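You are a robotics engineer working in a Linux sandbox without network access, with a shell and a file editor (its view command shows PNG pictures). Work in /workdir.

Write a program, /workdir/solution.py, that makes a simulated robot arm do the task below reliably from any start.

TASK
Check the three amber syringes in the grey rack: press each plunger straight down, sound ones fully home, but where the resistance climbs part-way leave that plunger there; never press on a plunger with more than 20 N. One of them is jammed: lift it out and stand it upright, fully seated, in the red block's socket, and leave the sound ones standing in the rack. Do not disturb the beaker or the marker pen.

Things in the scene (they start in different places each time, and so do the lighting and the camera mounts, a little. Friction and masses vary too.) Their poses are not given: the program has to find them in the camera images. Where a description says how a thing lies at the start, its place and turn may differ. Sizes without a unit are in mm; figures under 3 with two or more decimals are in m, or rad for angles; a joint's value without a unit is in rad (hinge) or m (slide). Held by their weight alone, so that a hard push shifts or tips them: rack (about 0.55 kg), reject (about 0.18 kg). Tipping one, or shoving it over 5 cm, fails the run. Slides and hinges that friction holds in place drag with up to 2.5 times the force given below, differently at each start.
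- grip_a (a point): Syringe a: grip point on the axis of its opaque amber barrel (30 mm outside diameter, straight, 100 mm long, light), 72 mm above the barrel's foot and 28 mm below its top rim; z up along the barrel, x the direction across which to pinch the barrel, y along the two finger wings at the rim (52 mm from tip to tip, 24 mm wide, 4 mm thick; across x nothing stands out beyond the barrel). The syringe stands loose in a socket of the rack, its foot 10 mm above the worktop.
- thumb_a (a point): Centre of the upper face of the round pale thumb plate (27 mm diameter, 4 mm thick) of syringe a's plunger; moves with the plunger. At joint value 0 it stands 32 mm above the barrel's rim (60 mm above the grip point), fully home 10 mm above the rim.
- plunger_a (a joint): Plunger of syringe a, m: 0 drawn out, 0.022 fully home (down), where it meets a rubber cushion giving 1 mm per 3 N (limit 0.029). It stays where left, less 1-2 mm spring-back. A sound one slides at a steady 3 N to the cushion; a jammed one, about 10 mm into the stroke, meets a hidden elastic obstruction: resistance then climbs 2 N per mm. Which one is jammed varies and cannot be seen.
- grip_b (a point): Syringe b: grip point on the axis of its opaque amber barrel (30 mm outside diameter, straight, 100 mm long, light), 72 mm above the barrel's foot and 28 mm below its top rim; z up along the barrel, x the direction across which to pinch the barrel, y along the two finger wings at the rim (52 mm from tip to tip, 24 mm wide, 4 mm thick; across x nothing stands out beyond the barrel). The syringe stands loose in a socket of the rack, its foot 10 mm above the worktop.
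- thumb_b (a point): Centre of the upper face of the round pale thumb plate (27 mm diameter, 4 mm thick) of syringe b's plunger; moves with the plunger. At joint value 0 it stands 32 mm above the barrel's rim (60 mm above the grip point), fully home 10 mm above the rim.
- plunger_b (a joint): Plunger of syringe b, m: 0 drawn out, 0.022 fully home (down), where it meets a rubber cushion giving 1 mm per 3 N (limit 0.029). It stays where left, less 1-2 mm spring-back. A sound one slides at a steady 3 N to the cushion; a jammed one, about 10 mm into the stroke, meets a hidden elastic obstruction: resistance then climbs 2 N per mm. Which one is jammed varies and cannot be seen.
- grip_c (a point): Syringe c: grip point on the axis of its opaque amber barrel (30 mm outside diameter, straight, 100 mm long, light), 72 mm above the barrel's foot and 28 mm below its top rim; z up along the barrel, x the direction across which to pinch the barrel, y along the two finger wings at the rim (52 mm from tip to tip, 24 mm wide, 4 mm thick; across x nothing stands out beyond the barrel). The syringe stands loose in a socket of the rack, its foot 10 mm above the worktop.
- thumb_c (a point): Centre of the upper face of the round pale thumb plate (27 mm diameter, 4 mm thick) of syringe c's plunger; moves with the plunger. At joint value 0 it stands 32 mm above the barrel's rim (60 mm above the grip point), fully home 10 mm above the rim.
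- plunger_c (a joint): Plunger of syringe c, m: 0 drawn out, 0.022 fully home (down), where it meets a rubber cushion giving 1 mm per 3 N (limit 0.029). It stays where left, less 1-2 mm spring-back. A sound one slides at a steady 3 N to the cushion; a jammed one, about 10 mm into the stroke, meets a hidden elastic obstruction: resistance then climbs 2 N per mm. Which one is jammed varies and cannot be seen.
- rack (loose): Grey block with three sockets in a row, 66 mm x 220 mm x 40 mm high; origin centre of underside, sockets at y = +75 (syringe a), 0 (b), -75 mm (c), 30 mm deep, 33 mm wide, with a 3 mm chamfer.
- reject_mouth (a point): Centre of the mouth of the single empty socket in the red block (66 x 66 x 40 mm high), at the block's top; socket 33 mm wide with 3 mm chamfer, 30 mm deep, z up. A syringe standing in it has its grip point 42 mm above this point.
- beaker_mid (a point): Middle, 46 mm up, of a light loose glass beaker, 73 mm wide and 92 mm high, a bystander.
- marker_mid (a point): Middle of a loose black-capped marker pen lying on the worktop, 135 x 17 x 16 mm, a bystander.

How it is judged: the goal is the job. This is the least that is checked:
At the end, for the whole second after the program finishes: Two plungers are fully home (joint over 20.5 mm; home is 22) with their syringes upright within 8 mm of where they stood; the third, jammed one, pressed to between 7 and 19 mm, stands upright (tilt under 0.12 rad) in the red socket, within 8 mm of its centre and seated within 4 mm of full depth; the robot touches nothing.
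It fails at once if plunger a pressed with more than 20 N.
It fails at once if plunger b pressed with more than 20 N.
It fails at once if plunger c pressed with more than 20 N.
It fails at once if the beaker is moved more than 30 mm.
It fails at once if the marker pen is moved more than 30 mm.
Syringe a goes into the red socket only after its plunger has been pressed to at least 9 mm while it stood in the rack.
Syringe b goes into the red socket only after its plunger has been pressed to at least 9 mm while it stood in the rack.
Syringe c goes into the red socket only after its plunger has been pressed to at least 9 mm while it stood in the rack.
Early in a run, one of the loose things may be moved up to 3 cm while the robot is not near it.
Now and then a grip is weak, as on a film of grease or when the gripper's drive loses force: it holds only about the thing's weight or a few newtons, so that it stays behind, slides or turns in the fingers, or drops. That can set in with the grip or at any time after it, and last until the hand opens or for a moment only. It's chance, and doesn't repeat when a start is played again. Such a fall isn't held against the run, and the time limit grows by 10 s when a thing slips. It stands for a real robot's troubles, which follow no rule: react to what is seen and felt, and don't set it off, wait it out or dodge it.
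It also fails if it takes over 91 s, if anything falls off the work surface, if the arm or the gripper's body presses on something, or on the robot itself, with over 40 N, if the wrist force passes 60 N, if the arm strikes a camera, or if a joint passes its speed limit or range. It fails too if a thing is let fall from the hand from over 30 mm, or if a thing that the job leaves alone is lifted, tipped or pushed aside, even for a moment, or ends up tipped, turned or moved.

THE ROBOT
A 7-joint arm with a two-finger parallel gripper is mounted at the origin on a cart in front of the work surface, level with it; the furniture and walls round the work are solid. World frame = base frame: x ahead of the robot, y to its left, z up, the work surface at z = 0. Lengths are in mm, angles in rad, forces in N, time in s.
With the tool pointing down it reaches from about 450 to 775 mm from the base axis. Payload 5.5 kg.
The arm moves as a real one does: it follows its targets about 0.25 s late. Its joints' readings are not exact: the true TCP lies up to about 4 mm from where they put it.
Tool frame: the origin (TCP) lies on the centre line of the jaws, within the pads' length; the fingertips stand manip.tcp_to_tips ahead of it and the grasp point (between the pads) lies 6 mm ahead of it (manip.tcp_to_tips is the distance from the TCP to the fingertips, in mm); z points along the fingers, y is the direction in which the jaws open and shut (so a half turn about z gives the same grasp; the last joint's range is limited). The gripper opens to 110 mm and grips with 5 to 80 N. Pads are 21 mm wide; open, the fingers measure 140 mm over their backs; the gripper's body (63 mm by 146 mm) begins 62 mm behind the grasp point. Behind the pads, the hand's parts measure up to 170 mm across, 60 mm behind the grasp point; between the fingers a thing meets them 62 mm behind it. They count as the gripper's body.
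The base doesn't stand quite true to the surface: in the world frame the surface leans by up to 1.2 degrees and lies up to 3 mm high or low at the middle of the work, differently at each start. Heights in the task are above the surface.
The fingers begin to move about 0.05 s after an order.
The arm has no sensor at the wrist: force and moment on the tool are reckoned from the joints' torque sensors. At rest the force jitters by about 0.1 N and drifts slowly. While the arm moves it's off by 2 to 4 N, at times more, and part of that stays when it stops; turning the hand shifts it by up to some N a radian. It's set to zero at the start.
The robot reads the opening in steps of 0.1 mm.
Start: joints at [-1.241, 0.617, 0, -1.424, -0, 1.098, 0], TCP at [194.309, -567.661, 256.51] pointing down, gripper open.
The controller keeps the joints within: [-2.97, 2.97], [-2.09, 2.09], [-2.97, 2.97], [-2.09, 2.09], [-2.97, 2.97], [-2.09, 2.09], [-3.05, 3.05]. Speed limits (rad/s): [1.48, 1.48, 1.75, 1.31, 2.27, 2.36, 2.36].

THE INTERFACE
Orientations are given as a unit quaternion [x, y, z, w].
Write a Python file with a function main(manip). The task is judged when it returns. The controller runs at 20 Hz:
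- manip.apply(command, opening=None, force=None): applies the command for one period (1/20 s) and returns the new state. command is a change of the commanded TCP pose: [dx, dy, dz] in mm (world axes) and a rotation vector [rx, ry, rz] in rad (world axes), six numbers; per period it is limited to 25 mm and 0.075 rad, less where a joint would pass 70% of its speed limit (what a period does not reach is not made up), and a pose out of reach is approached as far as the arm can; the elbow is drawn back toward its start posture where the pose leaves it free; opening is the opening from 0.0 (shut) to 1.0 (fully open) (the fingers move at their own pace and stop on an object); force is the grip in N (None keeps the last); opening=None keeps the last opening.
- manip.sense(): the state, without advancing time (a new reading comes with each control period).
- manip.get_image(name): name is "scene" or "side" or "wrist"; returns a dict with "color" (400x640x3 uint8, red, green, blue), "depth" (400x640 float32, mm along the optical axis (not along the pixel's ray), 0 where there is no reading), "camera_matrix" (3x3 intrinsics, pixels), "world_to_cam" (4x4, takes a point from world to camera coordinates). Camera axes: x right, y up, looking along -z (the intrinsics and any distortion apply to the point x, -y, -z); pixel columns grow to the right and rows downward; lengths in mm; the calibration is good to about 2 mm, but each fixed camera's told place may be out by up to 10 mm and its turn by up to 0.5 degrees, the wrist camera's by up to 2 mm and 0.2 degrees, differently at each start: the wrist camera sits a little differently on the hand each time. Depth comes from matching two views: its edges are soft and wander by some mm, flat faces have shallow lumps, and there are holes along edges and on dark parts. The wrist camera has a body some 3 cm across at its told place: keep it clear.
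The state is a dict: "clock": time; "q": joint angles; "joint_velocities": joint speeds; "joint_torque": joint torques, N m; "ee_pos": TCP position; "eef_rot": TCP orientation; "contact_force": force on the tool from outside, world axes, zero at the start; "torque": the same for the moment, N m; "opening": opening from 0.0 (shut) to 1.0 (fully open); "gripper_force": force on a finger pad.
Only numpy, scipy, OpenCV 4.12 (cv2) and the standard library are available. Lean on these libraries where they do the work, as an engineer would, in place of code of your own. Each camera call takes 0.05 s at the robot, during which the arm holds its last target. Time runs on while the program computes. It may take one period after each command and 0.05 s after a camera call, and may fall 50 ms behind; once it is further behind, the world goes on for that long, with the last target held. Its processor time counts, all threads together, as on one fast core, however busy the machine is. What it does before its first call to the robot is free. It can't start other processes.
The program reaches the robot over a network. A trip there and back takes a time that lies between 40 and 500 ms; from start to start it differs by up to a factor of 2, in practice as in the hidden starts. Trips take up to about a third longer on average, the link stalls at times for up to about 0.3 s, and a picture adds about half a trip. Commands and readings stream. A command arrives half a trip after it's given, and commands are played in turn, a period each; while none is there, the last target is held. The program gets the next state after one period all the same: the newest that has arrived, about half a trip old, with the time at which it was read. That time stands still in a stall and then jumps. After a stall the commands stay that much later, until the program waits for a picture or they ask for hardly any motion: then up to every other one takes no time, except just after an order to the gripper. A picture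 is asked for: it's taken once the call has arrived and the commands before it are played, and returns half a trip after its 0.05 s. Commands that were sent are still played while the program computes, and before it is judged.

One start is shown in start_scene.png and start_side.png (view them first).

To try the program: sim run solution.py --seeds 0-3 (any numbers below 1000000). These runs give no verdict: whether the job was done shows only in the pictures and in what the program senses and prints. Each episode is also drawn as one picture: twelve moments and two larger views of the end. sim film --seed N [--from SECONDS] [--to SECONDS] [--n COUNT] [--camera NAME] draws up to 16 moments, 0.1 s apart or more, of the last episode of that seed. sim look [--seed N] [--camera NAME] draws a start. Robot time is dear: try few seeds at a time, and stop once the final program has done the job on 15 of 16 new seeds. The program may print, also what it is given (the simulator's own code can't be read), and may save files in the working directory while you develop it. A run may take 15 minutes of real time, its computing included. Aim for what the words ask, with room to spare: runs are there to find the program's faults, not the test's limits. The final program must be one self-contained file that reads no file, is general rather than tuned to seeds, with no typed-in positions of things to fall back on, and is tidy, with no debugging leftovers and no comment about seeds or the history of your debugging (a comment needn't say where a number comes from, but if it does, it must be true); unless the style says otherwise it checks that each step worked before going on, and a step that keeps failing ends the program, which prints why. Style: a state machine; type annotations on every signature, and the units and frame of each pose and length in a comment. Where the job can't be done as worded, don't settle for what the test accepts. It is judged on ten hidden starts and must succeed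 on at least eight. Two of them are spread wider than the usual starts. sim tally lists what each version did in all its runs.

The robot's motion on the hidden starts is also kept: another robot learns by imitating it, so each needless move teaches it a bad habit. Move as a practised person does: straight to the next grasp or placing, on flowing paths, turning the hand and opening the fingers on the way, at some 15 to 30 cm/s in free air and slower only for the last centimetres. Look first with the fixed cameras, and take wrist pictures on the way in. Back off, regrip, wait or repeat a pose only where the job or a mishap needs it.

View /workdir/start_scene.png

View /workdir/start_side.png

```bash
cd /workdir; ls -la; sim --help; sim run --help; sim look --help; sim film --help; nproc; python3 -V
```

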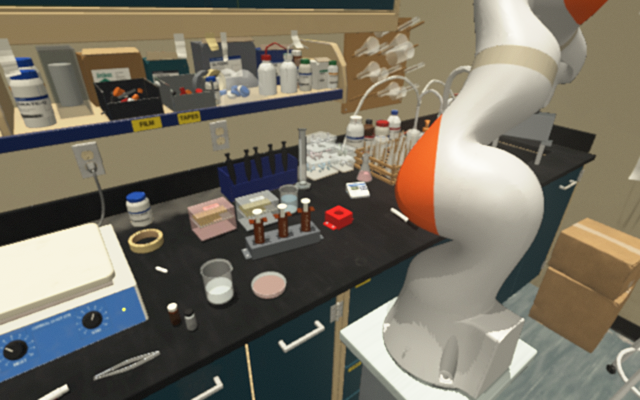

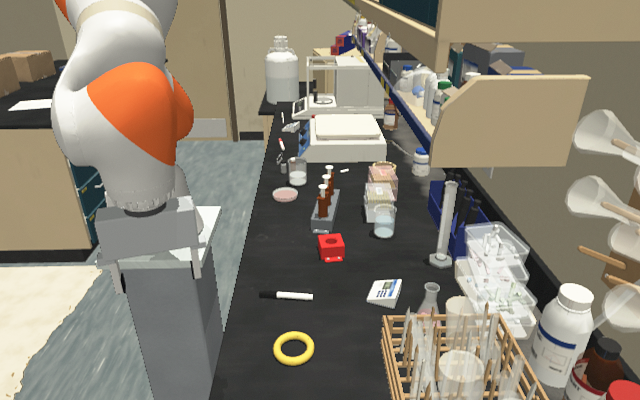

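```text
total 732
drwxr-xr-x  3 agent agent   4096 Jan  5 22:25 .
drwxr-xr-x 23 root  root    4096 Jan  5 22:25 ..
drwxr-xr-x  2 agent agent   4096 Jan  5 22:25 pics
-rw-r--r--  1 agent agent 365365 Jan  1  1970 start_scene.png
-rw-r--r--  1 agent agent 367146 Jan  1  1970 start_side.png
usage: sim [-h] {run,look,film,tally} ...

positional arguments:
  {run,look,film,tally}

options:
  -h, --help            show this help message and exit
usage: sim run [-h] [--seeds SEEDS] [--film] program

positional arguments:
  program

options:
  -h, --help     show this help message and exit
  --seeds SEEDS
  --film
usage: sim look [-h] [--seed SEED] [--camera CAMERA]

options:
  -h, --help       show this help message and exit
  --seed SEED
  --camera CAMERA
usage: sim film [-h] [--seed SEED] [--from START] [--to STOP] [--n N]
                [--camera CAMERA]

options:
  -h, --help       show this help message and exit
  --seed SEED
  --from START
  --to STOP
  --n N
  --camera CAMERA
4
Python 3.13.15
```

```bash
cd /workdir; mkdir -p data; cat > probe.py <<'E'
import numpy as np, pickle, time, os
def main(manip):
    s=manip.sense(); print(s, manip.tcp_to_tips, [a for a in dir(manip) if a[0]!='_'])
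    d={'s':s}
    for n in ['scene','side','wrist']:
        d[n]=manip.get_image(n); print(n, manip.sense()['clock'])
    k=int(d['scene']['color'].sum())%100000
    print('key',k)
    pickle.dump(d,open(f'/workdir/data/start_{k}.pkl','wb'))
E
time sim run probe.py --seeds 0-5; ls data pics
```

```text
seed 0: ran (2.33 s)
  peaks (forces smoothed over 0.04 s; joint_speed as a share of its limit): {'wrist_N': 0.03, 'joint_speed': 0.0}
  printed:
    {'clock': 0.0, 'q': array([-1.24101295e+00,  6.17292935e-01,  2.46082654e-05, -1.42439479e+00,
            3.01907983e-08,  1.09826585e+00,  2.45231772e-05]), 'joint_velocities': array([-1.70903562e-03, -8.26200807e-04, -1.35990563e-03,  4.37276686e-05,
            9.40020621e-04,  3.01954150e-03,  5.36430668e-04]), 'joint_torque': array([-2.24050383e-01, -5.98380761e+01, -5.74459437e-01,  2.48576337e+01,
           -6.53963106e-01, -3.34247867e-02,  4.80350750e-02]), 'ee_pos': array([ 194.31815276, -567.67046589,  256.51633361]), 'eef_rot': array([ 5.81448924e-01,  8.13582495e-01, -4.70700381e-04,  6.70925894e-04]), 'contact_force': array([0., 0., 0.]), 'torque': array([-0.0014155 , -0.0009156 , -0.00212914]), 'gripper_force': 0.0, 'opening': 1.0002352941176471} 19.0 ['IKError', 'apply', 'get_image', 'sense', 'tcp_to_tips']
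    scene 0.2333
    side 0.5583
    wrist 0.9333
    key 3941
seed 1: ran (2.07 s)
  peaks (forces smoothed over 0.04 s; joint_speed as a share of its limit): {'wrist_N': 0.03, 'joint_speed': 0.0}
  printed:
    {'clock': 0.0, 'q': array([-1.24099725e+00,  6.17307242e-01,  2.95641608e-06, -1.42441037e+00,
            4.36087081e-06,  1.09830726e+00, -6.56794856e-06]), 'joint_velocities': array([-0.00176733,  0.00020517,  0.00206166,  0.0021224 ,  0.00119963,
            0.00174885,  0.00084017]), 'joint_torque': array([ 9.47339573e-01, -5.99983764e+01,  1.48623796e-02,  2.48139541e+01,
           -5.46515008e-01,  9.01191215e-03,  4.72666974e-02]), 'ee_pos': array([ 194.31050564, -567.65259252,  256.50216934]), 'eef_rot': array([ 5.81437883e-01,  8.13590422e-01, -4.53508724e-04,  6.39387217e-04]), 'contact_force': array([0., 0., 0.]), 'torque': array([ 0.00210105, -0.00480711,  0.00142223]), 'gripper_force': 0.0, 'opening': 1.0002352941176471} 19.0 ['IKError', 'apply', 'get_image', 'sense', 'tcp_to_tips']
    scene 0.175
    side 0.4417
    wrist 0.6833
    key 26162
seed 2: ran (2.16 s)
  peaks (forces smoothed over 0.04 s; joint_speed as a share of its limit): {'wrist_N': 0.02, 'joint_speed': 0.0}
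  printed:
    {'clock': 0.0, 'q': array([-1.24097603e+00,  6.17307885e-01,  1.30865852e-05, -1.42439612e+00,
           -1.26009227e-05,  1.09832015e+00,  3.86198030e-06]), 'joint_velocities': array([ 0.00112789,  0.00068637,  0.00091406, -0.00150877,  0.00082779,
            0.00053878,  0.00023315]), 'joint_torque': array([-4.94665071e-01, -5.97827477e+01, -7.57978585e-01,  2.48751516e+01,
           -6.53427055e-01, -3.40242390e-02, -8.35932866e-03]), 'ee_pos': array([ 194.32496697, -567.65069009,  256.50686604]), 'eef_rot': array([ 5.81427001e-01,  8.13598198e-01, -4.57468762e-04,  6.37004512e-04]), 'contact_force': array([0., 0., 0.]), 'torque': array([ 0.00052914,  0.00276057, -0.00150351]), 'gripper_force': 0.0, 'opening': 1.0002352941176471} 19.0 ['IKError', 'apply', 'get_image', 'sense', 'tcp_to_tips']
    scene 0.25
    side 0.5167
    wrist 0.7917
    key 12804
seed 3: ran (2.22 s)
  peaks (forces smoothed over 0.04 s; joint_speed as a share of its limit): {'wrist_N': 0.02, 'joint_speed': 0.0}
  printed:
    {'clock': 0.0, 'q': array([-1.24099133e+00,  6.17304961e-01, -2.71931966e-06, -1.42439800e+00,
            2.55349026e-05,  1.09829927e+00,  8.91436728e-06]), 'joint_velocities': array([ 2.80559667e-04,  1.59862248e-03, -3.60386643e-04, -3.03822476e-04,
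           -3.55195091e-06, -8.88752619e-04,  2.73837705e-06]), 'joint_torque': array([-1.21689614e+00, -6.02000532e+01, -1.11929512e+00,  2.46203141e+01,
           -6.89214877e-01,  3.99710330e-02,  5.80861890e-02]), 'ee_pos': array([ 194.31818012, -567.65828469,  256.50795804]), 'eef_rot': array([ 5.81447566e-01,  8.13583490e-01, -4.53752570e-04,  6.53134510e-04]), 'contact_force': array([0., 0., 0.]), 'torque': array([-0.00139834, -0.00194395, -0.00297263]), 'gripper_force': 0.0, 'opening': 1.0002352941176471} 19.0 ['IKError', 'apply', 'get_image', 'sense', 'tcp_to_tips']
    scene 0.2167
    side 0.5417
    wrist 0.8417
    key 87973
seed 4: ran (2.03 s)
  peaks (forces smoothed over 0.04 s; joint_speed as a share of its limit): {'wrist_N': 0.03, 'joint_speed': 0.0}
  printed:
    {'clock': 0.0, 'q': array([-1.24099354e+00,  6.17307986e-01,  8.53571728e-06, -1.42438527e+00,
            7.65185266e-06,  1.09829801e+00, -2.51782876e-05]), 'joint_velocities': array([-0.00059429, -0.0008279 , -0.00089873,  0.00043977,  0.0006447 ,
           -0.00044348,  0.00010411]), 'joint_torque': array([ 7.30477780e-01, -6.02231513e+01, -1.69308106e-01,  2.47009758e+01,
           -6.14249107e-01,  7.43054278e-02, -2.09945883e-02]), 'ee_pos': array([ 194.32063761, -567.66346379,  256.51068702]), 'eef_rot': array([ 5.81427554e-01,  8.13597787e-01, -4.60777668e-04,  6.54849369e-04]), 'contact_force': array([0., 0., 0.]), 'torque': array([ 0.00552142, -0.00396572,  0.00592937]), 'gripper_force': 0.0, 'opening': 1.0002352941176471} 19.0 ['IKError', 'apply', 'get_image', 'sense', 'tcp_to_tips']
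    scene 0.2
    side 0.4417
    wrist 0.675
    key 13201
seed 5: ran (2.48 s)
  peaks (forces smoothed over 0.04 s; joint_speed as a share of its limit): {'wrist_N': 0.03, 'joint_speed': 0.0}
  printed:
    {'clock': 0.0, 'q': array([-1.24099011e+00,  6.17291297e-01,  4.51298481e-06, -1.42442184e+00,
            1.07010996e-05,  1.09827815e+00, -2.99336534e-05]), 'joint_velocities': array([-0.00120219, -0.00177967,  0.00073235, -0.0002448 ,  0.00067448,
           -0.00228771, -0.0010989 ]), 'joint_torque': array([ -0.2974756 , -59.68845955,  -0.62242951,  24.87462462,
            -0.68133797,  -0.06202066,   0.06941024]), 'ee_pos': array([ 194.31815028, -567.6544554 ,  256.50765759]), 'eef_rot': array([ 5.81426123e-01,  8.13598809e-01, -4.60616035e-04,  6.54953319e-04]), 'contact_force': array([0., 0., 0.]), 'torque': array([-0.00046662,  0.001249  ,  0.00200217]), 'gripper_force': 0.0, 'opening': 1.0002352941176471} 19.0 ['IKError', 'apply', 'get_image', 'sense', 'tcp_to_tips']
    scene 0.45
    side 0.7417
    wrist 1.075
    key 57075
6 run
data:
start_12804.pkl
start_13201.pkl
start_26162.pkl
start_3941.pkl
start_57075.pkl
start_87973.pkl

pics:

real	0m11.279s
user	0m0.023s
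sys	0m0.004s
```

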